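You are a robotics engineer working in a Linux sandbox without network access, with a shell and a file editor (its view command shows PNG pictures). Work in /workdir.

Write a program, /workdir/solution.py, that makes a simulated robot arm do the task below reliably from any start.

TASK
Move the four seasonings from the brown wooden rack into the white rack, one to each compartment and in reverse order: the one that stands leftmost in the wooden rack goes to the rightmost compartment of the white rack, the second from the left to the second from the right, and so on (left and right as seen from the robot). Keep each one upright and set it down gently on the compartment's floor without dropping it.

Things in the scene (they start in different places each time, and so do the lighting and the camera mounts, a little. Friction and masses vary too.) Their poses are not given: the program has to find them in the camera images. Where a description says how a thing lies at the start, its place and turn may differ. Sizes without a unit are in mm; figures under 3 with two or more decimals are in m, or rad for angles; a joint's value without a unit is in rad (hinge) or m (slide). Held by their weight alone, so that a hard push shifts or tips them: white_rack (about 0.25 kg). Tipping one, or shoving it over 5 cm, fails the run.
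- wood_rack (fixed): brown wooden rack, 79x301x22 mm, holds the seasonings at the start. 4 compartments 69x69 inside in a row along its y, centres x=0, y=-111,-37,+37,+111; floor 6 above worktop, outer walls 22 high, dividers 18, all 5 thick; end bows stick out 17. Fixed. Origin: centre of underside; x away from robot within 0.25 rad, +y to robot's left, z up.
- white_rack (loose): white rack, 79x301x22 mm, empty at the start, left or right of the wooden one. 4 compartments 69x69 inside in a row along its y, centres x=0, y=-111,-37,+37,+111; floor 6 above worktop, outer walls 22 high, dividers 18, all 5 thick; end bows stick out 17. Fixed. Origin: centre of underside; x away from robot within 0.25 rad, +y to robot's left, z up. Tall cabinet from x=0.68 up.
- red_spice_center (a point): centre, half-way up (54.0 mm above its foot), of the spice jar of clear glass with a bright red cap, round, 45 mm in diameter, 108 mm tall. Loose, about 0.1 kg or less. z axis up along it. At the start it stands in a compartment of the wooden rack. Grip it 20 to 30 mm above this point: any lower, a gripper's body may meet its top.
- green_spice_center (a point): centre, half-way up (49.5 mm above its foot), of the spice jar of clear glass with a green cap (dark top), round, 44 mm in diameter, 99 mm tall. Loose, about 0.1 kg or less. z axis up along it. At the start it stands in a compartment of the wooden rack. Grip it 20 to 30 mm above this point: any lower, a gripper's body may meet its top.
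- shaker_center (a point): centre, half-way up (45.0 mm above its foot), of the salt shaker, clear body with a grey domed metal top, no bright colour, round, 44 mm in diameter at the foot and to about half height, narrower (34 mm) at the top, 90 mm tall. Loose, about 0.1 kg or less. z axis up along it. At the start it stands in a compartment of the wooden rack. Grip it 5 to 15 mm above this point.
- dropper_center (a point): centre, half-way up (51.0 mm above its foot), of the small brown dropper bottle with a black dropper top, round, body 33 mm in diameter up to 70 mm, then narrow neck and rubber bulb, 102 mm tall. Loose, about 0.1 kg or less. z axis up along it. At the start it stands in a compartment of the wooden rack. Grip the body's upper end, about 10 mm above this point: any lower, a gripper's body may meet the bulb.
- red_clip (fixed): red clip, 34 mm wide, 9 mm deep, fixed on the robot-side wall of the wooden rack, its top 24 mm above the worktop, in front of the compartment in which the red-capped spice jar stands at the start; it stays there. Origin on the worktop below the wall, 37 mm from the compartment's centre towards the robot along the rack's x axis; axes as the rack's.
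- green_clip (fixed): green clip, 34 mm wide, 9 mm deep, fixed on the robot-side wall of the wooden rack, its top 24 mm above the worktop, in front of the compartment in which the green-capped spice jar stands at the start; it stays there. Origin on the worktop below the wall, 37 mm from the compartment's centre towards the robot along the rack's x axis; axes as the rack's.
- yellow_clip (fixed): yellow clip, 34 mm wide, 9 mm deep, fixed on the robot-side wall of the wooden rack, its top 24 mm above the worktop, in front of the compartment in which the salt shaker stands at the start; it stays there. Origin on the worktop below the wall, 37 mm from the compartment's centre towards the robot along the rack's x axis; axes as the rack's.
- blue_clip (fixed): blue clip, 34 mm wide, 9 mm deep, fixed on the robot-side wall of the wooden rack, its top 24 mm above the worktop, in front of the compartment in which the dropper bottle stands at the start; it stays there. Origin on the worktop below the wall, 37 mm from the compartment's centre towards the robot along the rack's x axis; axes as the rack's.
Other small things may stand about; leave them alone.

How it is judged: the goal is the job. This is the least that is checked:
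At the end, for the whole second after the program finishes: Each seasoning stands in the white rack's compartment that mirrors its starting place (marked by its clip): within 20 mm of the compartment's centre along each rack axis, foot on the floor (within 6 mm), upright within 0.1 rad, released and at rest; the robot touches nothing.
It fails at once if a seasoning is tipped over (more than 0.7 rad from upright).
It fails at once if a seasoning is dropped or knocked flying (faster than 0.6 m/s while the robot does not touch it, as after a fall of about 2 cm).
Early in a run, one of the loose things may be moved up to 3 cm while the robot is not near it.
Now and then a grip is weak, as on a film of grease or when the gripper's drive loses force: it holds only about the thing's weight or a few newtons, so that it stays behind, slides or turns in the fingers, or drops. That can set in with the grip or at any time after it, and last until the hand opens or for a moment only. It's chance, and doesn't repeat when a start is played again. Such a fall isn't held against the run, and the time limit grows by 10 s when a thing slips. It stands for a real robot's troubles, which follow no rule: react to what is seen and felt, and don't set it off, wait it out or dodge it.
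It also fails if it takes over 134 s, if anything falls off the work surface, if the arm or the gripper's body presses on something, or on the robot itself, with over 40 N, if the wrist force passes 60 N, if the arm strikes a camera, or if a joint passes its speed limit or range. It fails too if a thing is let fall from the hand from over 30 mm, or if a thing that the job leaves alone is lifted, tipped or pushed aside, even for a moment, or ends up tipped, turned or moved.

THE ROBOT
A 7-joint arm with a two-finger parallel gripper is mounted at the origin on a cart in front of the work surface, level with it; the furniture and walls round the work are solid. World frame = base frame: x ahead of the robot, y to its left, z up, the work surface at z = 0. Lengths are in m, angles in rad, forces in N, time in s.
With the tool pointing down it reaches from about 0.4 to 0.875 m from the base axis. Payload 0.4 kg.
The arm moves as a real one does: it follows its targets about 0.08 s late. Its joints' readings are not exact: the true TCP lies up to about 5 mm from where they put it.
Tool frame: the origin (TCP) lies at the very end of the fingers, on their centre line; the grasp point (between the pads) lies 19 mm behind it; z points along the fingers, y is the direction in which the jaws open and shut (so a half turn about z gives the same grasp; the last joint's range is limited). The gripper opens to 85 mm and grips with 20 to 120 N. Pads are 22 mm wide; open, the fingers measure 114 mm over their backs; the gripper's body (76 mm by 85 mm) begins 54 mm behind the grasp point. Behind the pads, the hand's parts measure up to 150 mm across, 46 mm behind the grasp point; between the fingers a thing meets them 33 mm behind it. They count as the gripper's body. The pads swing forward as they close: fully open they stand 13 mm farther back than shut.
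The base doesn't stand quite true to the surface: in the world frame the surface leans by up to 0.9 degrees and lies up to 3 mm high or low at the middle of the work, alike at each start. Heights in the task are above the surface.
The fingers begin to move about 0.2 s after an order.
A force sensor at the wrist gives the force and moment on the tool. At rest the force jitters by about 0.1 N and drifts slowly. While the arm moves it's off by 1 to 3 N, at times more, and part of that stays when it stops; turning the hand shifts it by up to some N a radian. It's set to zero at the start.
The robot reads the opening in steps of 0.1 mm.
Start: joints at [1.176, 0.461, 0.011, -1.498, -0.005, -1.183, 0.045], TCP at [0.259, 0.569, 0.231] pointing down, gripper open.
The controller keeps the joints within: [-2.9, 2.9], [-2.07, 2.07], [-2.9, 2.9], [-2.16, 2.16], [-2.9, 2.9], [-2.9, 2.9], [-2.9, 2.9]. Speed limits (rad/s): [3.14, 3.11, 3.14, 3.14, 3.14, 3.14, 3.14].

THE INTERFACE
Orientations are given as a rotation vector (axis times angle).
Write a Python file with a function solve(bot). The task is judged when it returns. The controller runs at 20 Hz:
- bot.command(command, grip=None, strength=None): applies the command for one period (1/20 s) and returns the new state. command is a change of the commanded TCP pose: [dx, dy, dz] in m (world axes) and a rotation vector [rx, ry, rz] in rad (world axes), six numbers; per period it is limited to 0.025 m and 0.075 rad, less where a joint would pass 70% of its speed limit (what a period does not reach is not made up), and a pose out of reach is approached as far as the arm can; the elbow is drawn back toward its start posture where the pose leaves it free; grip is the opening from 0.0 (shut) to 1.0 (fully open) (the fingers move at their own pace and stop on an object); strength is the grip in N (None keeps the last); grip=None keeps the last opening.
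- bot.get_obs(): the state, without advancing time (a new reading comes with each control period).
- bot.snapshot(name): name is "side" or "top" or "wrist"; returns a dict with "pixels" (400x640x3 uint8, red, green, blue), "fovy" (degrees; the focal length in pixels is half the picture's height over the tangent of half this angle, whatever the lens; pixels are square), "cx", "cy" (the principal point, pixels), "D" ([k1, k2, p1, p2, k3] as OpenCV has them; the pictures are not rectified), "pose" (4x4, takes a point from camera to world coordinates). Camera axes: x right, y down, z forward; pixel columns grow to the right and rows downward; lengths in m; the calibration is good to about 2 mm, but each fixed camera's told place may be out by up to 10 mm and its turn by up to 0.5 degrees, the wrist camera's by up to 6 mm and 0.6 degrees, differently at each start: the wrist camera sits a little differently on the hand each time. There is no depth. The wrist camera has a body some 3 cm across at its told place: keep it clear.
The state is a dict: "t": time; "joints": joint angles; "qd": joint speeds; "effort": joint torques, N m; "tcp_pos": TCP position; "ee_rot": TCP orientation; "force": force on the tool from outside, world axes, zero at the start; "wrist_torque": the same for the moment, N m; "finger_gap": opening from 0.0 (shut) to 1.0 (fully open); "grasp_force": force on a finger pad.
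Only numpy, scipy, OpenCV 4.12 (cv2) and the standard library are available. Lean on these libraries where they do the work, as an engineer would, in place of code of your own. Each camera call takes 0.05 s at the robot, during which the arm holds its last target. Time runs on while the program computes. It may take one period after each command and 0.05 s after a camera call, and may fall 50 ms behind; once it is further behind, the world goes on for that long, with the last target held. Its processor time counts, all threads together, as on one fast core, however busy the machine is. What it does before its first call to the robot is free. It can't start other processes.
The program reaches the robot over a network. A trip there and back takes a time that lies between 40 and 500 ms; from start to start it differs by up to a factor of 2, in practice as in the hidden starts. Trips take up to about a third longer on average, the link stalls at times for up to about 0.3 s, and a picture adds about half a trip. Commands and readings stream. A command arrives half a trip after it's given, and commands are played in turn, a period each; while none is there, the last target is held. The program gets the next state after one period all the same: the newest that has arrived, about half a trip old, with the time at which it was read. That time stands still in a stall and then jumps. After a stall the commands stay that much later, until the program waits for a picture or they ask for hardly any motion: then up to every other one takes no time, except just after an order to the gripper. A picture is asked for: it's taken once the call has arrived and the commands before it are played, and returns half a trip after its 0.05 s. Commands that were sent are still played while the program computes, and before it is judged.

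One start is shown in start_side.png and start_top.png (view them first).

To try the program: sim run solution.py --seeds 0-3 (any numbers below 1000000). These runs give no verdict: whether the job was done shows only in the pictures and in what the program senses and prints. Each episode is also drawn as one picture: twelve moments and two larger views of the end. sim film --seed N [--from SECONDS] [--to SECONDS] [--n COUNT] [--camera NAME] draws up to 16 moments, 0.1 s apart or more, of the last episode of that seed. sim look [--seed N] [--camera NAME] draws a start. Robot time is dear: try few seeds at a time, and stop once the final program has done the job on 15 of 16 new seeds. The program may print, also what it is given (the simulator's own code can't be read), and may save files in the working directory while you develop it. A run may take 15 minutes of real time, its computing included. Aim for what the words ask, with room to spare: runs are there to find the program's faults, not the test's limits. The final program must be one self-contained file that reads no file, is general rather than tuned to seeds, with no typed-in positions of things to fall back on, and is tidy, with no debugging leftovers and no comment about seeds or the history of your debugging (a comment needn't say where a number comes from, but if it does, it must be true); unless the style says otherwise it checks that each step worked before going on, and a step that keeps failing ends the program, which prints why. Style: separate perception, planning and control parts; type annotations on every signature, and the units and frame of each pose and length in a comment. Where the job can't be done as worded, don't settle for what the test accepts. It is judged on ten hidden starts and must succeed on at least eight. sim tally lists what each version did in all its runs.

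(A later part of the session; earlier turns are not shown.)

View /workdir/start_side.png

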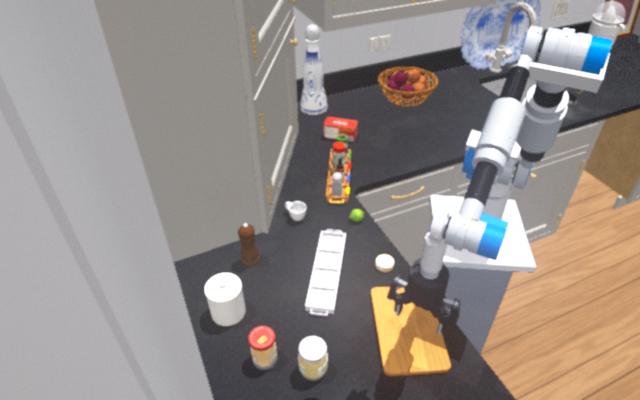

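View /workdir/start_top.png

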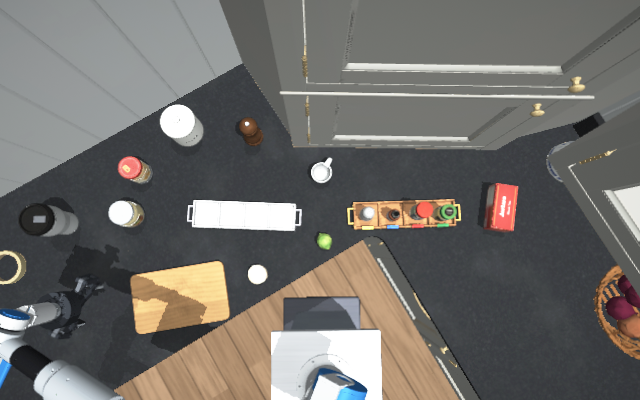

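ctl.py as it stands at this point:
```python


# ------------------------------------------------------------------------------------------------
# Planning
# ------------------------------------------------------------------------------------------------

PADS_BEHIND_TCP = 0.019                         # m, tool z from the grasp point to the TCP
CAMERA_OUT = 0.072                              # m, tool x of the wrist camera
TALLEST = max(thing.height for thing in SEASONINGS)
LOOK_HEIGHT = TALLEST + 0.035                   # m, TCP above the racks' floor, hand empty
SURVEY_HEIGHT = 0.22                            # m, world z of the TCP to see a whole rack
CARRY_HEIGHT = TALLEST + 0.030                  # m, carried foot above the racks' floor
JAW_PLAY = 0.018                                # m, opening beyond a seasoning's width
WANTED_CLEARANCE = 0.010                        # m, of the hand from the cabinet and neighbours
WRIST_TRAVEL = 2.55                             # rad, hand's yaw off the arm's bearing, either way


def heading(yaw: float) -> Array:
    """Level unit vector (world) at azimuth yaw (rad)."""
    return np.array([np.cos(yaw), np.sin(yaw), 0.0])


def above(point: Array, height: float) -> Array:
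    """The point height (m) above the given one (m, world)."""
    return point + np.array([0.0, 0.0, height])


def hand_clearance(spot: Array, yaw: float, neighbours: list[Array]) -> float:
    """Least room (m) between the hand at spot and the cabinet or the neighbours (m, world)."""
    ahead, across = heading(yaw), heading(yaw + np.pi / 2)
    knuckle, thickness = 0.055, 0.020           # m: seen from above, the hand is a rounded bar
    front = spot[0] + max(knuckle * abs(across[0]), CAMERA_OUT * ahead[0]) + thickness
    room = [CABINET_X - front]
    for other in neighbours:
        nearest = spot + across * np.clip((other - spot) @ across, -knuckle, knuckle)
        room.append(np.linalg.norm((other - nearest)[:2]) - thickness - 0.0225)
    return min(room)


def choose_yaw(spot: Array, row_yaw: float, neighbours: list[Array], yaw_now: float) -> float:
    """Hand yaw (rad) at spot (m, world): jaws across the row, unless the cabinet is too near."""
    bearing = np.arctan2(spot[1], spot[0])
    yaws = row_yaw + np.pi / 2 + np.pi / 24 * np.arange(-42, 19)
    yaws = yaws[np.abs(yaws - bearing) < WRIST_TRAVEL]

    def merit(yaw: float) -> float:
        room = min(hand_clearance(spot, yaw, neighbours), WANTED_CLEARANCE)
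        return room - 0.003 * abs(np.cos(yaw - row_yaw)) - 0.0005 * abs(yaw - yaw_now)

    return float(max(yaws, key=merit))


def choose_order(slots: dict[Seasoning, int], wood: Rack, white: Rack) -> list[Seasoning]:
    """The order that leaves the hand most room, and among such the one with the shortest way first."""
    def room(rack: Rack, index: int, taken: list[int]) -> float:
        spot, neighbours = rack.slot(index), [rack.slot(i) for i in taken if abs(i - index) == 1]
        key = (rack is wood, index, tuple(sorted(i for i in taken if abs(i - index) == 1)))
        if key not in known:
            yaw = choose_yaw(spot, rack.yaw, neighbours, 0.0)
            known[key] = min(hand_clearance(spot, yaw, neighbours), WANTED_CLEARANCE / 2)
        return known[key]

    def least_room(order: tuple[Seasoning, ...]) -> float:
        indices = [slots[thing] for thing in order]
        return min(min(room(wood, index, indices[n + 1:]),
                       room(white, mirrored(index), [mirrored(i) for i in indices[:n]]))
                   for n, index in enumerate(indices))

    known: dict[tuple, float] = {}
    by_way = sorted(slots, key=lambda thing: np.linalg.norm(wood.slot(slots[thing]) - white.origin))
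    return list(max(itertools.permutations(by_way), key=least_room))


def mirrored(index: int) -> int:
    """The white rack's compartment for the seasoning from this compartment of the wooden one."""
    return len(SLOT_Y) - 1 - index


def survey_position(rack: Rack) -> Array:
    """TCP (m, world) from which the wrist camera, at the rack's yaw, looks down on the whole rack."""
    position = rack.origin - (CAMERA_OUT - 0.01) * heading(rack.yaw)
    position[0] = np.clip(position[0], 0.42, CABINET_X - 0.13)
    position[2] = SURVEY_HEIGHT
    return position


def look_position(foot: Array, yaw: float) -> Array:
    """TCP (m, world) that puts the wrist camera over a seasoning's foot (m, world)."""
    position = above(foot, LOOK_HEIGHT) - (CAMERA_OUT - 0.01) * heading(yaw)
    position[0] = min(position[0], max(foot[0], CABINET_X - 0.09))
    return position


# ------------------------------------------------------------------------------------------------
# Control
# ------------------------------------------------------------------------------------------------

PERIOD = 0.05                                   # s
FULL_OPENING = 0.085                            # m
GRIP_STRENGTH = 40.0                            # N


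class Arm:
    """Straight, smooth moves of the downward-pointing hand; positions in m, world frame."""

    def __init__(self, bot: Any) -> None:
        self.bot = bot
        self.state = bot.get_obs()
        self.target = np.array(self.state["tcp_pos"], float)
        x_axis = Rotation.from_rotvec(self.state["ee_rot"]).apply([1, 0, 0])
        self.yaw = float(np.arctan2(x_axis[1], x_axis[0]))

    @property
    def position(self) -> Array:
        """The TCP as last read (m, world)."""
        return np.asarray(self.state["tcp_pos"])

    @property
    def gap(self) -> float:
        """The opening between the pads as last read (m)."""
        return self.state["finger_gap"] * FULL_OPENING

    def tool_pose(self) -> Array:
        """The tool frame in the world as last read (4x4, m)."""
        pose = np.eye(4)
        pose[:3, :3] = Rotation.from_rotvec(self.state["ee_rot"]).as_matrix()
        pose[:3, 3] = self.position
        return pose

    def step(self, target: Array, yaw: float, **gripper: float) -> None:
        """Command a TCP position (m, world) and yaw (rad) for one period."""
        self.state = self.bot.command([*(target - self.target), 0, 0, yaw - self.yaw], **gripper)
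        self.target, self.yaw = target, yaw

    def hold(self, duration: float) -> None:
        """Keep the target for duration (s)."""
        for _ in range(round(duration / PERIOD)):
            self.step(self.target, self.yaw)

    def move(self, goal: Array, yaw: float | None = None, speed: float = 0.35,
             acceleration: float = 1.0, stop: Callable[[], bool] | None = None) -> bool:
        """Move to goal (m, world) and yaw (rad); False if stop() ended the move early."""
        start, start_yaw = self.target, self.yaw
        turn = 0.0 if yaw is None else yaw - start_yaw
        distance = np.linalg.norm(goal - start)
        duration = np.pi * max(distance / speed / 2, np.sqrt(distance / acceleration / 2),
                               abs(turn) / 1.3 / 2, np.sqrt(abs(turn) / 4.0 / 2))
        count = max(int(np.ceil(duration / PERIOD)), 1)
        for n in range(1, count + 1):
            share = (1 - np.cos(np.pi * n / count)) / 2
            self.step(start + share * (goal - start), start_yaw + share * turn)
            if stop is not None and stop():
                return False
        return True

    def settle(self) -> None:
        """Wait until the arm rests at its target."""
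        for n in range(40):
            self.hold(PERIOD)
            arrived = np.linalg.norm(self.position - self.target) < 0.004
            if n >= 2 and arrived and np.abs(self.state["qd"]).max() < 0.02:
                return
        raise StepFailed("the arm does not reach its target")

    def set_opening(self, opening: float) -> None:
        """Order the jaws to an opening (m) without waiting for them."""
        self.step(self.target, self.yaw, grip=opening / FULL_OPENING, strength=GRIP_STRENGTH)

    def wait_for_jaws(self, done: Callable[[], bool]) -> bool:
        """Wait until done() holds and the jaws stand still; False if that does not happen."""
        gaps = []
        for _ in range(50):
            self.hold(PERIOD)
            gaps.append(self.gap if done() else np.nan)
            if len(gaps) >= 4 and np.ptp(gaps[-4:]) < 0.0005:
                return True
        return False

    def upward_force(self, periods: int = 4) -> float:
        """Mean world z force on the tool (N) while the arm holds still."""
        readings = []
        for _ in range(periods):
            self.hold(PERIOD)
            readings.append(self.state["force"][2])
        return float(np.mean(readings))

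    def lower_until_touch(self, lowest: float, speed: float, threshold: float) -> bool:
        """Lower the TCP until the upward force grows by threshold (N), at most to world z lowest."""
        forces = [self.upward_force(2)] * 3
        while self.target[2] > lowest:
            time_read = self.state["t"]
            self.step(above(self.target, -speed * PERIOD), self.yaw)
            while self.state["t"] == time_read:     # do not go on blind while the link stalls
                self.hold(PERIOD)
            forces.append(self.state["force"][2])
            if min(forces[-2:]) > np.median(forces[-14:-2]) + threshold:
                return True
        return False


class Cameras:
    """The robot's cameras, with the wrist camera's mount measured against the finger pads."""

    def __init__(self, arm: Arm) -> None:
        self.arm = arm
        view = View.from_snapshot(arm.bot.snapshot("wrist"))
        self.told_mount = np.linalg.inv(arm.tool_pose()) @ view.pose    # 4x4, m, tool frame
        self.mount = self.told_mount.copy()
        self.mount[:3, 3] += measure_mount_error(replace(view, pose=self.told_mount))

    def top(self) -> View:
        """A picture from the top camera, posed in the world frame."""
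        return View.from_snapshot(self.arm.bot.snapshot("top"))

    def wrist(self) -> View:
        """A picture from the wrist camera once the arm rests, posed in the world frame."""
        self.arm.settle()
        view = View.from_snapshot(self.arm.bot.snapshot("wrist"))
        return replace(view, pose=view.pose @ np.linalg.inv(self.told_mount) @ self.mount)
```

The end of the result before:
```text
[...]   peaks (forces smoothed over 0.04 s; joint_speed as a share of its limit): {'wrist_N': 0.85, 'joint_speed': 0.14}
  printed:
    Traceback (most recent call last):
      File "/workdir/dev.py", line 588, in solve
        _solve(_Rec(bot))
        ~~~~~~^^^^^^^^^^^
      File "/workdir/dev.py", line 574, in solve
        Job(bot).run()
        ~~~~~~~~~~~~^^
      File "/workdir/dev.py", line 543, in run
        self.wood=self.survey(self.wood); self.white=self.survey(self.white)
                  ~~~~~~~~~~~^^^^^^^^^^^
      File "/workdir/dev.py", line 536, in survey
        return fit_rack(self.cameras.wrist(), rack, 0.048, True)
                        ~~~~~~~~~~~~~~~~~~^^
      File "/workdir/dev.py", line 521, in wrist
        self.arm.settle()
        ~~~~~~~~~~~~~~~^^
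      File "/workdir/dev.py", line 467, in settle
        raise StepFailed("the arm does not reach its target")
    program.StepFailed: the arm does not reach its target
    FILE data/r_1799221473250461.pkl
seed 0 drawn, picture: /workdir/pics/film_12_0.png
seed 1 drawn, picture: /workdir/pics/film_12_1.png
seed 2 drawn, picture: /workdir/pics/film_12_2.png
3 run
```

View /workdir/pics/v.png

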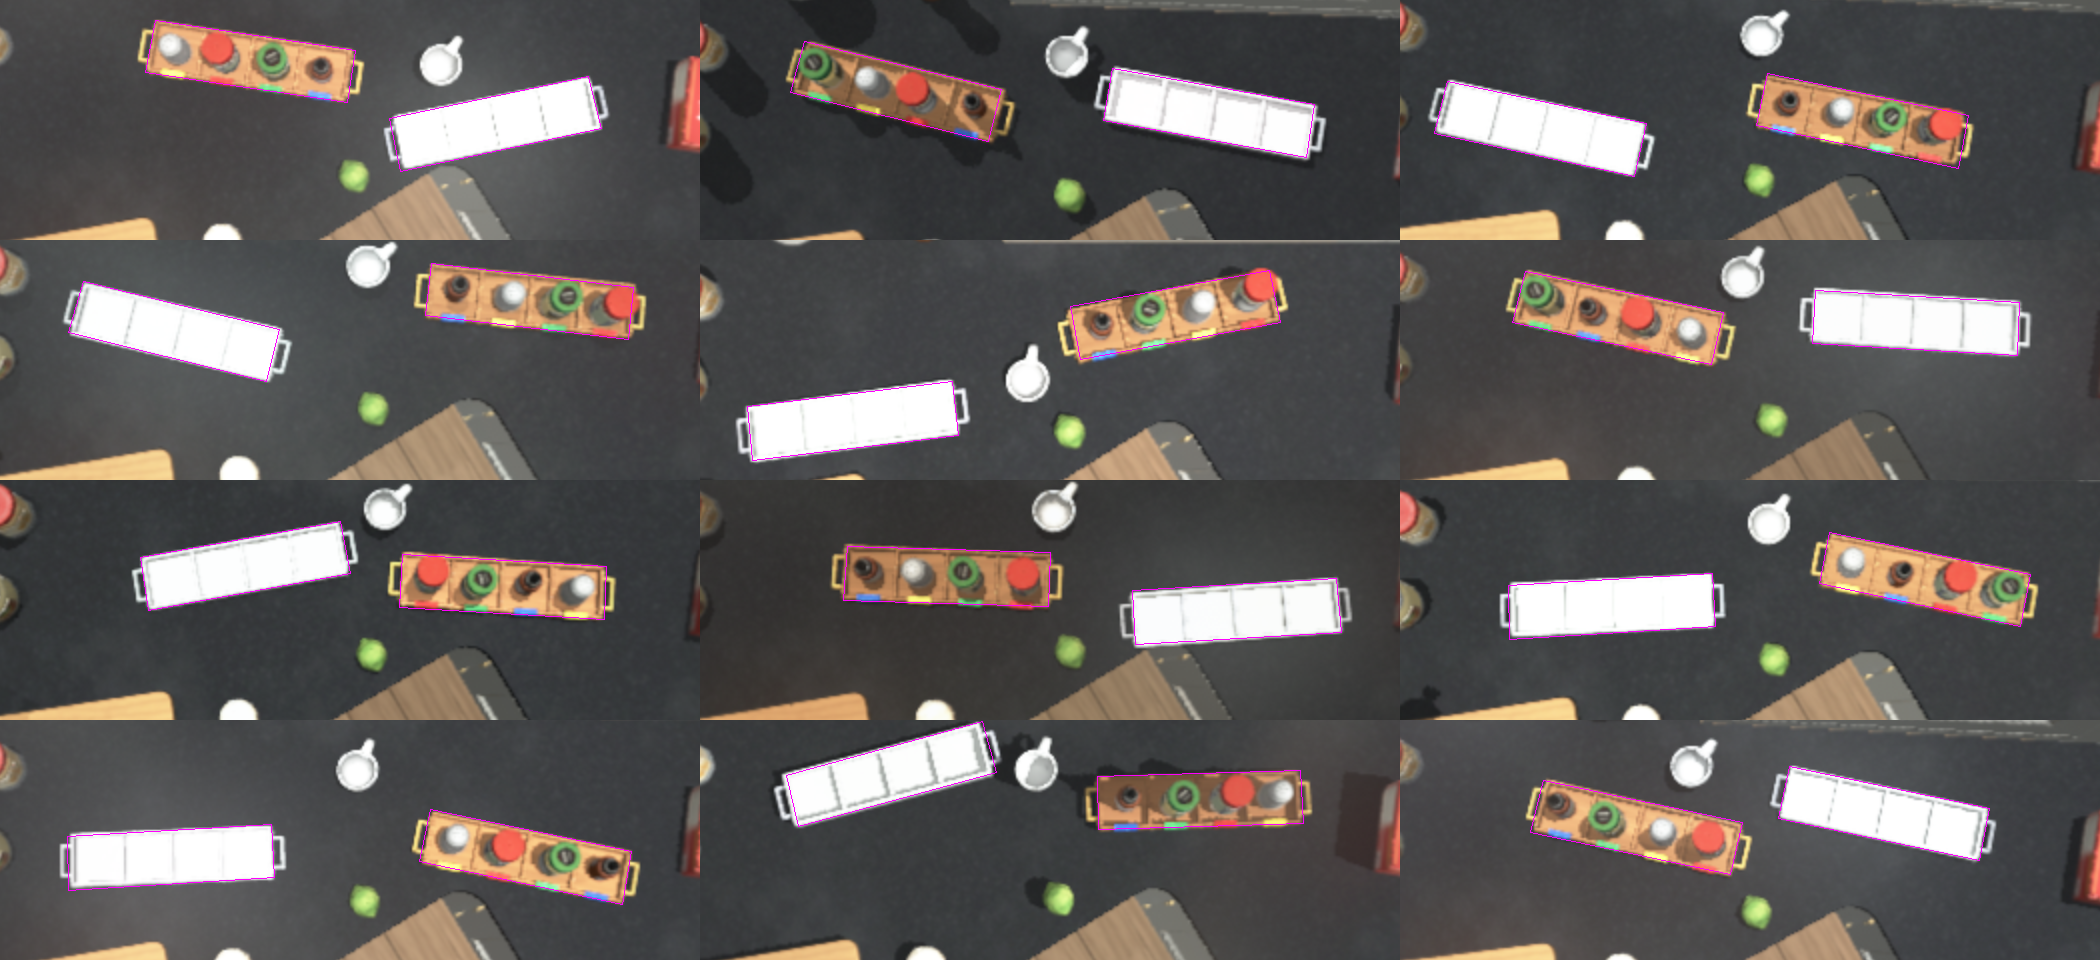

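```bash
cd /workdir; cat > ld.py <<'E'
import pickle,numpy as np,glob
np.set_printoptions(precision=4,suppress=True,linewidth=220)
def load(f):
    out=[]
    with open(f,'rb') as h:
        while True:
            try: out.append(pickle.load(h))
            except Exception: return out
E
python3 - <<'E'
from ld import *
L=load('data/r_1799221472649634.pkl'); p=L[0][3]['tcp_pos'].copy()
for e in L:
    if e[0]=='c':
        p+=e[1][:3]; o=e[3]; print(round(o['t'],2),p,(o['tcp_pos']-p)*1e3,o['qd'])
E
```

```text
0.89 [0.2588 0.568  0.2305] [-0.2738  0.5489  0.0212] [ 0.0017  0.0015 -0.0002 -0.0018 -0.0007 -0.0019 -0.0011]
0.94 [0.2596 0.5664 0.2305] [-1.118   2.214   0.0646] [-0.0012  0.0001  0.0018 -0.0032  0.0011  0.0008  0.0032]
0.99 [0.261  0.5636 0.2304] [-2.5227  4.9752  0.1243] [-0.0002  0.0021  0.0033  0.003   0.0043  0.0014  0.0014]
1.04 [0.263  0.5597 0.2303] [-4.5169  8.6851  0.419 ] [ 0.0063 -0.0238 -0.0056 -0.0352  0.0004  0.0203  0.0516]
1.09 [0.2655 0.5548 0.2302] [-6.8992 12.4846  0.5539] [-0.0028 -0.059  -0.0507 -0.0958  0.0376  0.0441  0.0805]
1.14 [0.2685 0.5489 0.2301] [-9.0874 15.5461  0.5172] [-0.0299 -0.0879 -0.0893 -0.1453  0.0493  0.0564  0.1093]
1.19 [0.272  0.5419 0.2299] [-10.4376  17.9102   0.5407] [-0.0561 -0.1128 -0.1237 -0.1876  0.0547  0.0689  0.1384]
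1.24 [0.2761 0.534  0.2297] [-11.2198  19.9238   0.6817] [-0.0758 -0.1396 -0.1572 -0.2227  0.0655  0.0821  0.1632]
1.29 [0.2806 0.5251 0.2295] [-11.7981  21.8022   0.8741] [-0.0934 -0.1583 -0.1774 -0.2454  0.0748  0.0903  0.189 ]
1.34 [0.2855 0.5154 0.2292] [-12.375   23.656    1.1014] [-0.1043 -0.1739 -0.1931 -0.2749  0.0777  0.1036  0.2112]
1.39 [0.2909 0.5047 0.229 ] [-13.0444  25.4906   1.2921] [-0.1168 -0.1891 -0.2094 -0.2952  0.083   0.1055  0.2355]
1.44 [0.2967 0.4934 0.2287] [-13.7851  27.2994   1.4578] [-0.128  -0.1951 -0.2249 -0.3149  0.0892  0.112   0.2498]
1.49 [0.3028 0.4813 0.2284] [-14.5705  29.053    1.5894] [-0.144  -0.2057 -0.2448 -0.3249  0.0906  0.1129  0.2701]
1.54 [0.3093 0.4685 0.2281] [-15.4041  30.7911   1.7162] [-0.1576 -0.209  -0.2522 -0.3357  0.0918  0.12    0.2819]
1.59 [0.3161 0.4551 0.2278] [-16.2316  32.4159   1.8199] [-0.1725 -0.2161 -0.2652 -0.3453  0.093   0.1209  0.297 ]
1.64 [0.3232 0.4412 0.2275] [-16.9959  33.887    1.9063] [-0.1916 -0.2158 -0.2815 -0.3429  0.096   0.1161  0.3032]
1.69 [0.3305 0.4268 0.2271] [-17.6692  35.1824   1.9969] [-0.2091 -0.2154 -0.2962 -0.3376  0.0924  0.1169  0.3094]
1.74 [0.338  0.4121 0.2267] [-18.2519  36.2896   2.0814] [-0.2296 -0.2062 -0.3049 -0.3285  0.0903  0.1097  0.3105]
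1.79 [0.3456 0.397  0.2264] [-18.7213  37.2151   2.1766] [-0.2492 -0.2061 -0.3127 -0.3244  0.0894  0.1057  0.3136]
1.84 [0.3534 0.3817 0.226 ] [-19.111   37.9487   2.2698] [-0.272  -0.1948 -0.3169 -0.3071  0.085   0.101   0.311 ]
1.89 [0.3612 0.3662 0.2256] [-19.3936  38.4788   2.3506] [-0.2892 -0.1796 -0.3206 -0.2868  0.0832  0.0946  0.3071]
1.94 [0.3691 0.3507 0.2253] [-19.5752  38.8089   2.4237] [-0.3122 -0.1619 -0.3206 -0.2673  0.0838  0.0861  0.3007]
1.99 [0.377  0.3351 0.2249] [-19.664   38.9477   2.493 ] [-0.3302 -0.1474 -0.3207 -0.246   0.0731  0.0838  0.292 ]
2.04 [0.3849 0.3196 0.2245] [-19.6451  38.8826   2.5539] [-0.3539 -0.1305 -0.3193 -0.2176  0.0738  0.0703  0.2828]
2.09 [0.3927 0.3043 0.2241] [-19.5284  38.6095   2.6048] [-0.3729 -0.1099 -0.3167 -0.1828  0.0751  0.0662  0.2721]
2.14 [0.4003 0.2893 0.2238] [-19.3055  38.1352   2.647 ] [-0.3882 -0.0851 -0.3044 -0.1606  0.0761  0.0574  0.2541]
2.19 [0.4078 0.2745 0.2234] [-18.9833  37.4747   2.6783] [-0.4036 -0.0654 -0.2931 -0.1342  0.0762  0.0489  0.2441]
2.24 [0.4151 0.2601 0.2231] [-18.5604  36.5925   2.6924] [-0.4175 -0.0425 -0.2822 -0.099   0.075   0.0392  0.2297]
2.29 [0.4222 0.2462 0.2227] [-18.0523  35.5277   2.6908] [-0.4234 -0.0196 -0.2663 -0.0733  0.0794  0.0304  0.2188]
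2.34 [0.429  0.2328 0.2224] [-17.4365  34.2731   2.6841] [-0.4311  0.0002 -0.2504 -0.0505  0.0758  0.0274  0.2028]
2.39 [0.4354 0.2201 0.2221] [-16.7583  32.8583   2.8498] [-0.4357  0.001  -0.2339 -0.0249  0.0774  0.0187  0.1896]
2.44 [0.4416 0.208  0.2218] [-15.9465  31.295    3.4248] [-0.4337 -0.0019 -0.2117 -0.0028  0.0705  0.0135  0.1774]
2.49 [0.4474 0.1966 0.2215] [-15.1394  29.4972   4.2122] [-0.4321  0.0025 -0.192  -0.0022  0.0743  0.0134  0.1614]
2.54 [0.4528 0.186  0.2213] [-14.6454  27.3128   4.8761] [-0.4248  0.0133 -0.171  -0.0001  0.0688  0.0065  0.152 ]
2.59 [0.4577 0.1762 0.221 ] [-14.453   24.7615   4.9061] [-0.4154  0.0431 -0.148  -0.001   0.0663  0.0028  0.1431]
2.64 [0.4622 0.1673 0.2208] [-14.1636  22.1534   4.5286] [-0.4002  0.0654 -0.1259  0.0293  0.0681 -0.0003  0.1332]
2.69 [0.4662 0.1594 0.2206] [-13.296   19.7268   4.2834] [-0.3803  0.0741 -0.0992  0.0548  0.057   0.003   0.1262]
2.74 [0.4698 0.1524 0.2205] [-12.0772  17.3437   4.1512] [-0.3574  0.0734 -0.0783  0.0641  0.0504 -0.0052  0.1216]
2.79 [0.4728 0.1465 0.2203] [-10.7267  14.8831   4.0349] [-0.3277  0.0702 -0.0552  0.0614  0.0427 -0.0032  0.1073]
2.84 [0.4753 0.1416 0.2202] [-9.3239 12.3318  3.9212] [-0.3021  0.0619 -0.0331  0.0582  0.0329 -0.0027  0.0992]
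2.89 [0.4772 0.1377 0.2201] [-7.7797  9.7517  3.8126] [-0.2743  0.0653 -0.0077  0.0687  0.0241  0.0004  0.0956]
2.94 [0.4786 0.135  0.22  ] [-5.9261  7.2481  3.6302] [-0.2357  0.0674  0.0037  0.0708  0.0162 -0.0153  0.0848]
2.99 [0.4795 0.1333 0.22  ] [-4.0647  4.2035  3.3091] [-0.203   0.0656 -0.0025  0.0562  0.0017 -0.0088  0.0751]
3.04 [0.4798 0.1327 0.22  ] [-2.1928  0.6858  2.8758] [-0.1729  0.0524  0.0145  0.0344  0.0012 -0.0072  0.0597]
3.09 [0.4798 0.1327 0.22  ] [-0.8289 -1.7685  2.334 ] [-0.1348  0.0299  0.0648  0.0184 -0.0001 -0.0071  0.0513]
3.14 [0.4798 0.1327 0.22  ] [-0.2409 -2.2223  1.7558] [-0.0986  0.0093  0.1073  0.001   0.0019  0.0015  0.0373]
3.19 [0.4798 0.1327 0.22  ] [-0.0393 -1.5496  1.3469] [-0.0724  0.0011  0.1288  0.0029 -0.0504  0.0035  0.0336]
3.24 [0.4798 0.1327 0.22  ] [ 0.1195 -0.585   0.9615] [-0.0647 -0.0012  0.1236  0.0002 -0.0475  0.0017  0.0333]
3.29 [0.4798 0.1327 0.22  ] [0.2777 0.2777 0.5946] [-0.0686  0.0015  0.1134 -0.0009 -0.0481  0.0009  0.0297]
3.34 [0.4798 0.1327 0.22  ] [0.4954 0.7957 0.2744] [-0.0711 -0.0034  0.1011 -0.0012 -0.0491  0.0014  0.029 ]
3.39 [0.4798 0.1327 0.22  ] [ 0.7748  1.0145 -0.0018] [-0.0735 -0.0008  0.0995  0.0009 -0.0483 -0.0007  0.032 ]
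3.44 [0.4798 0.1327 0.22  ] [ 1.0778  1.0781 -0.2582] [-0.0765  0.0017  0.0863 -0.0006 -0.0448 -0.0005  0.0295]
3.49 [0.4798 0.1327 0.22  ] [ 1.3737  1.094  -0.4927] [-0.0714 -0.0056  0.0859 -0.0038 -0.0411  0.0026  0.0265]
3.54 [0.4798 0.1327 0.22  ] [ 1.3593  1.0186 -0.6065] [-0.0688 -0.0262  0.09   -0.024  -0.037  -0.003   0.0283]
3.59 [0.4798 0.1327 0.22  ] [ 1.0863  0.8588 -0.5792] [-0.0707 -0.0335  0.0877 -0.0316 -0.0375 -0.0003  0.0273]
3.64 [0.4798 0.1327 0.22  ] [ 0.7817  0.6963 -0.3825] [-0.0664 -0.0416  0.0846 -0.0261 -0.0379  0.0007  0.0303]
3.69 [0.4798 0.1327 0.22  ] [ 0.5401  0.558  -0.0875] [-0.0619 -0.0448  0.0841 -0.0245 -0.0366 -0.001   0.0267]
3.74 [0.4798 0.1327 0.22  ] [0.4732 0.4928 0.2023] [-0.0624 -0.0411  0.0807 -0.0232 -0.0313  0.0115  0.0232]
3.79 [0.4798 0.1327 0.22  ] [0.4254 0.458  0.4416] [-0.0672 -0.0347  0.0817 -0.0217 -0.0338  0.0017  0.0241]
3.84 [0.4798 0.1327 0.22  ] [0.3769 0.4304 0.6067] [-0.0628 -0.0299  0.0776 -0.0218 -0.0339  0.006   0.0221]
3.89 [0.4798 0.1327 0.22  ] [0.3421 0.411  0.7151] [-0.0633 -0.0254  0.0774 -0.0143 -0.0294  0.0036  0.0225]
3.94 [0.4798 0.1327 0.22  ] [0.3092 0.3991 0.7658] [-0.0605 -0.0254  0.073  -0.0167 -0.0323  0.0057  0.0225]
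3.99 [0.4798 0.1327 0.22  ] [0.2843 0.384  0.7962] [-0.0607 -0.0196  0.0755 -0.0153 -0.0324  0.0061  0.0271]
4.04 [0.4798 0.1327 0.22  ] [0.2561 0.3761 0.7994] [-0.0589 -0.0203  0.0763 -0.0145 -0.0266  0.0063  0.0225]
4.09 [0.4798 0.1327 0.22  ] [0.2454 0.3713 0.7955] [-0.0573 -0.0181  0.0694 -0.0125 -0.0287  0.0048  0.0203]
4.14 [0.4798 0.1327 0.22  ] [0.236  0.3652 0.8053] [-0.0582 -0.017   0.0708 -0.0148 -0.0275 -0.0003  0.0222]
4.19 [0.4798 0.1327 0.22  ] [0.2292 0.3625 0.7931] [-0.0598 -0.0205  0.0675 -0.0156 -0.0279  0.002   0.0181]
4.24 [0.4798 0.1327 0.22  ] [0.2288 0.3443 0.7939] [-0.0504 -0.0189  0.0658 -0.0101 -0.0299  0.0014  0.0211]
4.29 [0.4798 0.1327 0.22  ] [0.2216 0.3474 0.7853] [-0.0537 -0.0136  0.0675 -0.0151 -0.0232  0.0037  0.0207]
4.34 [0.4798 0.1327 0.22  ] [0.2224 0.3559 0.785 ] [-0.0523 -0.0142  0.0682 -0.0125 -0.0252  0.      0.0203]
4.39 [0.4798 0.1327 0.22  ] [0.2198 0.3524 0.7818] [-0.0535 -0.015   0.0643 -0.0101 -0.0248  0.0017  0.0169]
4.44 [0.4798 0.1327 0.22  ] [0.2201 0.3509 0.7848] [-0.0502 -0.0137  0.0616 -0.0109 -0.0242  0.0009  0.0164]
4.49 [0.4798 0.1327 0.22  ] [0.2195 0.3522 0.7838] [-0.0517 -0.0122  0.0619 -0.0121 -0.0204  0.0019  0.0222]
4.54 [0.4798 0.1327 0.22  ] [0.2211 0.3585 0.785 ] [-0.0477 -0.0183  0.064  -0.0129 -0.0237  0.0053  0.0199]
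4.59 [0.4798 0.1327 0.22  ] [0.2197 0.3458 0.7776] [-0.0474 -0.0121  0.0597 -0.0124 -0.0219  0.0024  0.0194]
4.64 [0.4798 0.1327 0.22  ] [0.2121 0.3515 0.7763] [-0.0489 -0.0149  0.0537 -0.0091 -0.0188  0.0028  0.0175]
4.69 [0.4798 0.1327 0.22  ] [0.2223 0.3565 0.7827] [-0.0493 -0.0145  0.059  -0.0104 -0.0204  0.0016  0.0177]
4.74 [0.4798 0.1327 0.22  ] [0.2199 0.3491 0.7767] [-0.0466 -0.0161  0.0575 -0.0098 -0.0194  0.0036  0.0191]
4.79 [0.4798 0.1327 0.22  ] [0.2208 0.3505 0.7856] [-0.0443 -0.0135  0.0563 -0.0102 -0.0206  0.0008  0.0173]
4.84 [0.4798 0.1327 0.22  ] [0.222  0.352  0.7868] [-0.0472 -0.0167  0.0581 -0.0103 -0.0187  0.0023  0.0144]
4.89 [0.4798 0.1327 0.22  ] [0.2241 0.3507 0.7837] [-0.043  -0.0119  0.0516 -0.0106 -0.023   0.0014  0.0194]
4.94 [0.4798 0.1327 0.22  ] [0.2122 0.3475 0.7769] [-0.0416 -0.0132  0.0559 -0.012  -0.0173  0.0039  0.0185]
4.99 [0.4798 0.1327 0.22  ] [0.2209 0.3492 0.7783] [-0.0436 -0.0129  0.054  -0.0072 -0.0166  0.0026  0.0169]
5.04 [0.4798 0.1327 0.22  ] [0.2238 0.3537 0.7839] [-0.044  -0.0095  0.0533 -0.0089 -0.0144  0.0014  0.0146]
```

```bash
cd /workdir; python3 - <<'E'
s=open('ctl.py').read()
a=s.index("        for n in range(40):"); b=s.index('        raise StepFailed("the arm does not reach')
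s=s[:a]+'''        for n in range(40):
            before, time_read = self.position, self.state["t"]
            self.hold(PERIOD)
            still = np.linalg.norm(self.position - before) < 0.01 * (self.state["t"] - time_read)
            if n >= 2 and still and np.linalg.norm(self.position - self.target) < 0.004:
                return
'''+s[b:]
open('ctl.py','w').write(s)
E
rm data/r_*; cat perc.py ctl.py job.py rec.py > dev.py; sim run dev.py --seeds 0-2
```

```text
seed 0: stopped at 70.33 s: the arm or the gripper's body pressed on something with over 40 N (arm wrist2 on upper_l_c12) (70.33 s, 0.94 s of it while the program computed)
  peaks (forces smoothed over 0.04 s; joint_speed as a share of its limit): {'wrist_N': 17.7, 'joint_speed': 0.35}
  printed:
    FILE data/r_1799221500467242.pkl
    Rack(origin=array([0.535 , 0.1233, 0.0015]), yaw=np.float64(-0.23494493299504798)) Rack(origin=array([ 0.5349, -0.2828,  0.    ]), yaw=np.float64(0.12124281934615631))
    red spice jar 8.2583 1.3358513937998486 [0.004  0.0003 0.    ] 0.7661783521645983
     err [-0.0001  0.0003  0.0002] 0.06303038641686183
     grip True 0.04362868852459016 40.919509296363685 [-0.4817 -0.0461  3.2126]
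     touch True 0.0009667753023954034 [0.0008 0.     0.0022] [-1.9627  1.0847 11.2559]
     placed [-0.0002 -0.0005  0.    ] 0.8752224792362212
    salt shaker 22.075 1.3358513937998486 [ 0.0005 -0.0065  0.    ] 0.7657919039203192
     err [0.0001 0.0003 0.0005] 0.062025117096018746
     grip True 0.037597072599531614 38.99563870509155 [-2.0822  3.0177 17.5317]
     touch True 0.0006764891378637575 [0.0006 0.     0.0023] [-2.2671  1.8658 12.5225]
     placed [ 0.001  -0.0007  0.    ] 0.7143249032291344
    green spice jar 38.4917 1.3358513937998486 [-0.0002 -0.005   0.    ] 0.708676151116511
     err [0.     0.0003 0.0003] 0.062025117096018746
     grip True 0.04212078454332553 40.757500575855374 [0.0147 1.0069 7.5383]
     touch True 0.00014311518713708282 [ 0.0007 -0.0002  0.0021] [-1.6291  1.2802 10.1242]
     placed [-0.0005 -0.0005  0.    ] 0.7843469098790594
    dropper bottle 55.2833 1.3358513937998486 [ 0.002  -0.0052  0.    ] 0.7977455224248909
     err [0.0001 0.0003 0.0004] 0.05096715456674473
     grip True 0.030459660421545673 40.20124064467382 [0.7894 1.1414 7.4354]
     touch True -0.0003901981436312957 [ 0.0006 -0.0001  0.0033] [-2.7928  2.3279 11.8775]
seed 1: ran (66.48 s, 0.9 s of it while the program computed)
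  peaks (forces smoothed over 0.04 s; joint_speed as a share of its limit): {'wrist_N': 33.7, 'joint_speed': 0.48}
  printed:
    FILE data/r_1799221500353497.pkl
    Rack(origin=array([ 0.4908, -0.2308,  0.0002]), yaw=np.float64(0.23112949030465219)) Rack(origin=array([0.4993, 0.2625, 0.0016]), yaw=np.float64(-0.03856195075685935))
    salt shaker 7.9417 -1.3396668364902444 [-0.0015  0.0013  0.    ] 0.7462526413628875
     err [0.0001 0.0005 0.0004] 0.062025117096018746
     grip True 0.037496545667447305 38.72866291785613 [-2.4107  3.7119 18.8306]
     touch True 0.01928910230222644 [ 0.0009 -0.0001  0.0042] [-6.6421  1.0466 32.1054]
     placed [ 0.0105 -0.0105  0.    ] 0.5038159352102535
    dropper bottle 21.3333 -1.3396668364902444 [ 0.0005 -0.0052  0.    ] 0.7587061187965308
     err [0.0001 0.0006 0.0004] 0.05096715456674473
     grip True 0.030459660421545673 39.501476789591834 [-2.3246  3.1385 17.8173]
     touch True 0.01574600644251578 [0.0009 0.0005 0.0045] [-5.9327  0.7016 31.0592]
     placed [ 0.004  -0.0032  0.    ] 0.2962462958309595
    red spice jar 36.1 -1.3396668364902444 [ 0.0003 -0.0032  0.    ] 0.56509674064236
     err [0.0001 0.0006 0.0002] 0.06303038641686183
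     grip True 0.04362868852459016 41.50051466189325 [-1.9111  2.5476 15.9548]
     touch True 0.016266344426561982 [0.001  0.0005 0.0047] [-4.9376 -0.0521 27.5548]
     placed [ 0.014  -0.0097  0.    ] 0.39790483408216115
    green spice jar 51.7583 -1.3396668364902444 [ 0.001  -0.0047  0.    ] 0.7165656377183006
     err [0.0001 0.0004 0.0003] 0.062025117096018746
     grip True 0.04212078454332553 41.417707374785095 [-1.9837  2.2703 12.6646]
     touch True 0.01655555603153791 [0.0012 0.0008 0.0049] [-4.0779 -0.2696 24.8107]
     placed [0.0095 0.0038 0.    ] 0.18178130707443194
seed 2: stopped at 15.02 s: the arm or the gripper's body pressed on something with over 40 N (arm wrist1 on tall_corner_c13) (15.02 s, 0.85 s of it while the program computed)
  peaks (forces smoothed over 0.04 s; joint_speed as a share of its limit): {'wrist_N': 10.18, 'joint_speed': 0.57}
  printed:
    FILE data/r_1799221500244290.pkl
    Rack(origin=array([0.5643, 0.1906, 0.0028]), yaw=np.float64(-0.20491417860811656)) Rack(origin=array([ 0.6056, -0.283 ,  0.0016]), yaw=np.float64(-0.22291503994183942))
    salt shaker 8.3833 -1.7757105054030131 [-0.001  -0.0032  0.    ] 0.7762091780306365
     err [0.     0.0006 0.0003] 0.062025117096018746
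     grip True 0.03729549180327869 39.73210828844458 [-2.7945  0.277   8.8899]
seed 0 drawn, picture: /workdir/pics/film_15_0.png
seed 1 drawn, picture: /workdir/pics/film_15_1.png
seed 2 drawn, picture: /workdir/pics/film_15_2.png
3 run
```

View /workdir/pics/film_15_0.png

View /workdir/pics/film_15_2.png

```bash
cd /workdir; python3 - <<'E'
from ld import *
for f in ('data/r_1799221500467242.pkl','data/r_1799221500244290.pkl'):
    L=load(f)
    for e in [e for e in L if e[0]=='c'][-10:]:
        o=e[3]; print(round(o['t'],2),o['tcp_pos'],o['joints'],o['effort'])
E
```

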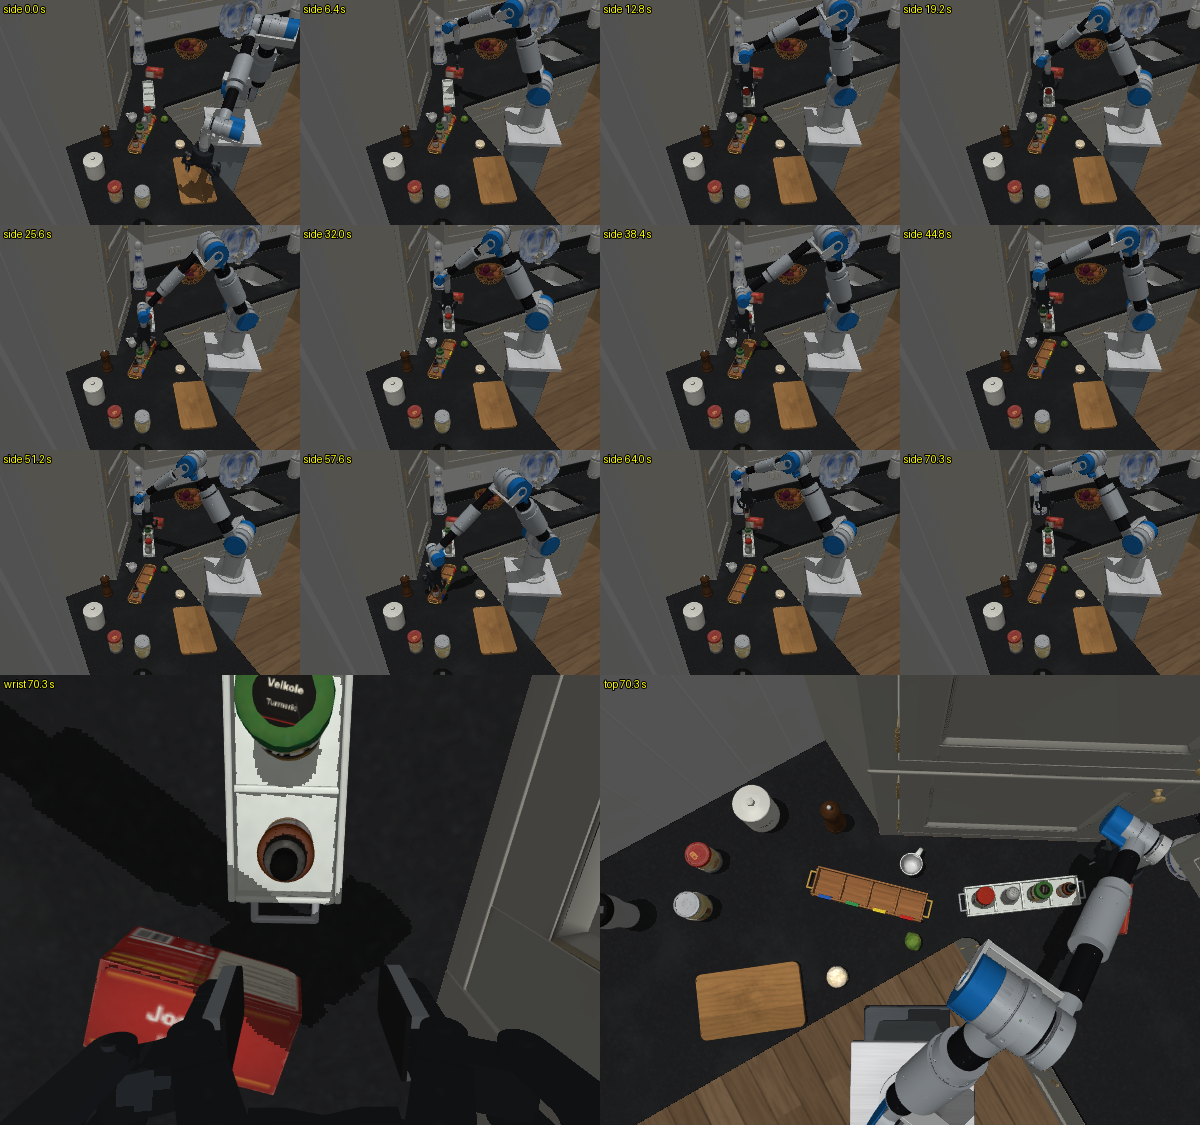

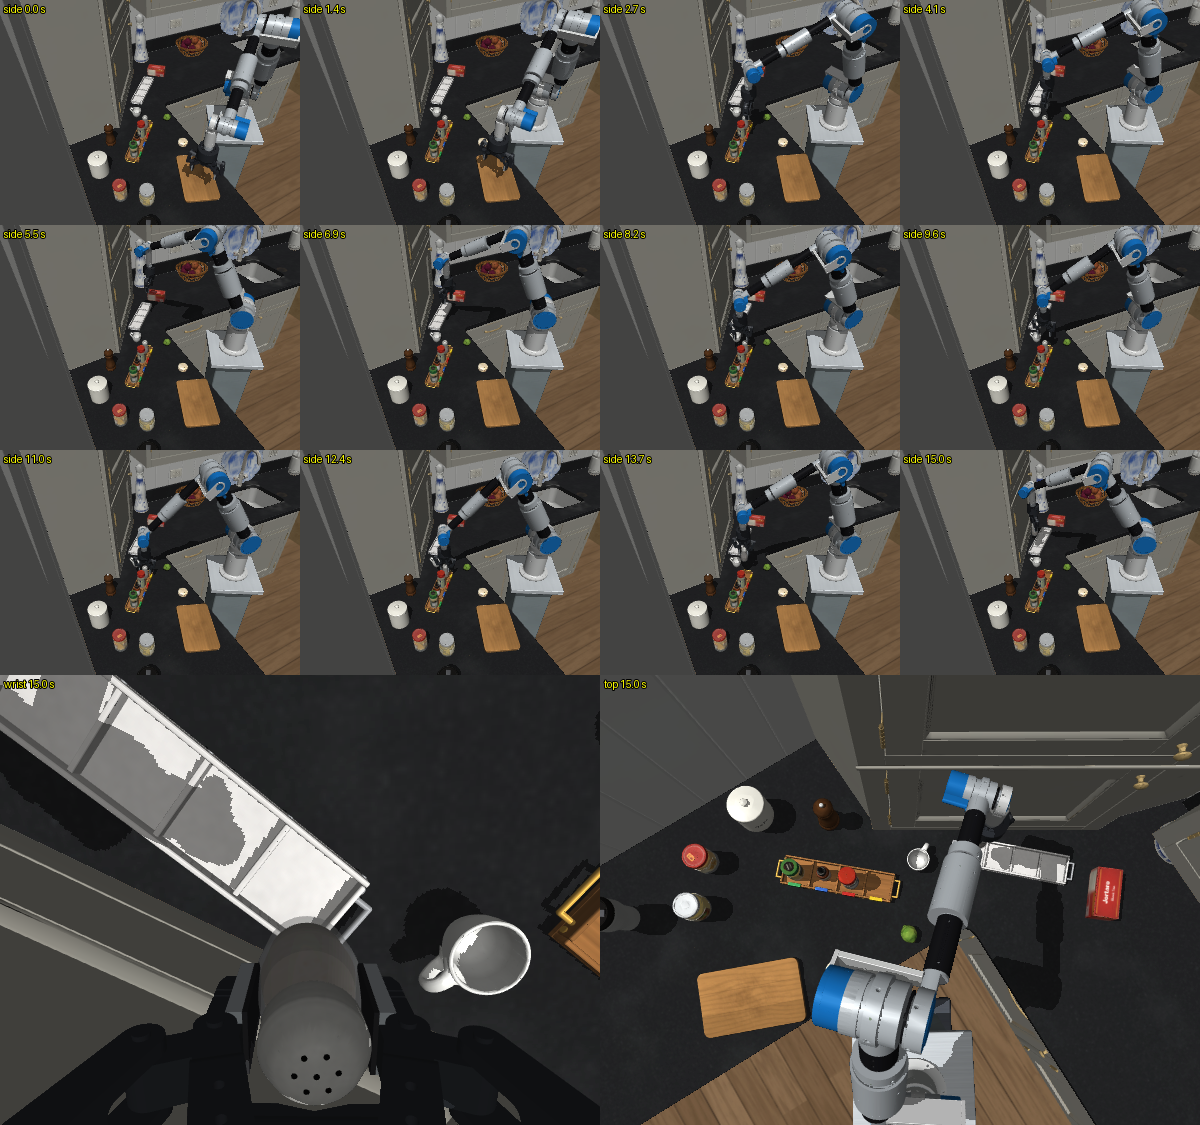

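```text
69.82 [ 0.5484 -0.3929  0.1477] [-0.602   0.6276  0.0276 -1.4355 -0.0195 -1.0777 -2.2617] [ -6.9323 -38.5893   1.6384  11.7956  -0.2252  -0.4122  -0.0955]
69.87 [ 0.5485 -0.393   0.1499] [-0.6022  0.6254  0.0279 -1.4337 -0.0195 -1.0814 -2.2617] [ -7.5965 -37.7936   1.6824  12.1465  -0.1955  -0.4512  -0.1246]
69.92 [ 0.5486 -0.3932  0.1505] [-0.6027  0.6251  0.0283 -1.4324 -0.0195 -1.0832 -2.2623] [ -9.6822 -32.9925   1.5862  13.6278  -0.2405  -0.5255  -0.1479]
69.97 [ 0.5489 -0.3943  0.1517] [-0.6047  0.6251  0.0292 -1.4294 -0.0195 -1.0855 -2.2644] [-11.7972 -17.002    1.2932  15.2658  -0.4458  -0.45    -0.1487]
70.02 [ 0.5499 -0.3975  0.1538] [-0.6089  0.6264  0.0304 -1.4218 -0.0195 -1.089  -2.2682] [-12.5617  -7.8513   1.2588  14.7605  -0.8385  -0.4411  -0.1314]
70.07 [ 0.5513 -0.4029  0.1553] [-0.6155  0.6312  0.0319 -1.4094 -0.0195 -1.0939 -2.2736] [-11.9998  -6.776    1.3618  13.9888  -1.3774  -0.4842  -0.145 ]
70.12 [ 0.5522 -0.41    0.1556] [-0.6242  0.6398  0.0338 -1.394  -0.0211 -1.1001 -2.2801] [-10.5225 -10.8484   1.4681  13.5884  -1.2268  -0.499   -0.1437]
70.17 [ 0.5529 -0.418   0.155 ] [-0.6341  0.6506  0.0358 -1.3767 -0.0231 -1.1073 -2.2871] [ -8.6768 -16.1224   1.6864  13.6051  -1.1919  -0.5074  -0.1456]
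70.22 [ 0.555  -0.4241  0.1538] [-0.6424  0.6621  0.0412 -1.3596 -0.0277 -1.1146 -2.2944] [-24.85   -18.4917  -7.1315  16.6117   0.0812  -0.5162  -0.142 ]
70.27 [ 0.5601 -0.4257  0.1521] [-0.648   0.6734  0.0507 -1.343  -0.0287 -1.1225 -2.3014] [-30.6524 -22.3265 -12.7265  15.8106  -0.7362  -0.546   -0.1418]
14.52 [ 0.5943 -0.0726  0.1838] [ 0.0617  0.4963 -0.1937 -1.5858  0.104  -1.0682  2.1739] [ -7.7325 -12.76    -5.1258  13.5618   0.3302  -0.5321   0.1579]
14.57 [ 0.5988 -0.0856  0.1837] [ 0.0434  0.5093 -0.1994 -1.567   0.1091 -1.0749  2.1974] [ -7.3253 -13.7509  -5.0949  13.4998   0.3333  -0.5466   0.1514]
14.62 [ 0.6031 -0.0982  0.1836] [ 0.0255  0.5223 -0.2044 -1.5481  0.1139 -1.0816  2.2208] [ -6.9049 -14.792   -5.0811  13.4283   0.3335  -0.5568   0.1541]
14.67 [ 0.6072 -0.1103  0.1834] [ 0.0082  0.5351 -0.2085 -1.5294  0.1183 -1.0885  2.2438] [ -6.4862 -15.8847  -5.0518  13.342    0.3421  -0.5543   0.1472]
14.72 [ 0.6111 -0.1217  0.1833] [-0.0084  0.5473 -0.2119 -1.5111  0.1221 -1.0952  2.2661] [ -6.0723 -16.9937  -5.0348  13.2547   0.3337  -0.5542   0.1583]
14.77 [ 0.6148 -0.1324  0.1831] [-0.024   0.5589 -0.2144 -1.4936  0.1254 -1.1017  2.2874] [ -5.6706 -18.1075  -5.0269  13.1621   0.3372  -0.5549   0.161 ]
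14.82 [ 0.6181 -0.1421  0.1829] [-0.0385  0.5697 -0.216  -1.4773  0.128  -1.1078  2.3074] [ -5.2808 -19.1936  -5.0045  13.0593   0.3509  -0.5559   0.1571]
14.87 [ 0.621  -0.1508  0.1828] [-0.0518  0.5793 -0.2168 -1.4624  0.1299 -1.1134  2.3258] [ -4.9043 -20.2514  -4.9981  12.9634   0.3467  -0.5535   0.1556]
14.92 [ 0.6236 -0.1583  0.1826] [-0.0638  0.5877 -0.2169 -1.4493  0.1312 -1.1184  2.3423] [ -4.7263 -21.2741  -4.4415  12.8565   0.3104  -0.5654   0.1422]
14.97 [ 0.6254 -0.1652  0.1824] [-0.074   0.5946 -0.2169 -1.4389  0.1314 -1.122   2.3567] [ -4.8111 -21.4797  -2.6214  14.5705   0.4083  -1.0583   0.1517]
```

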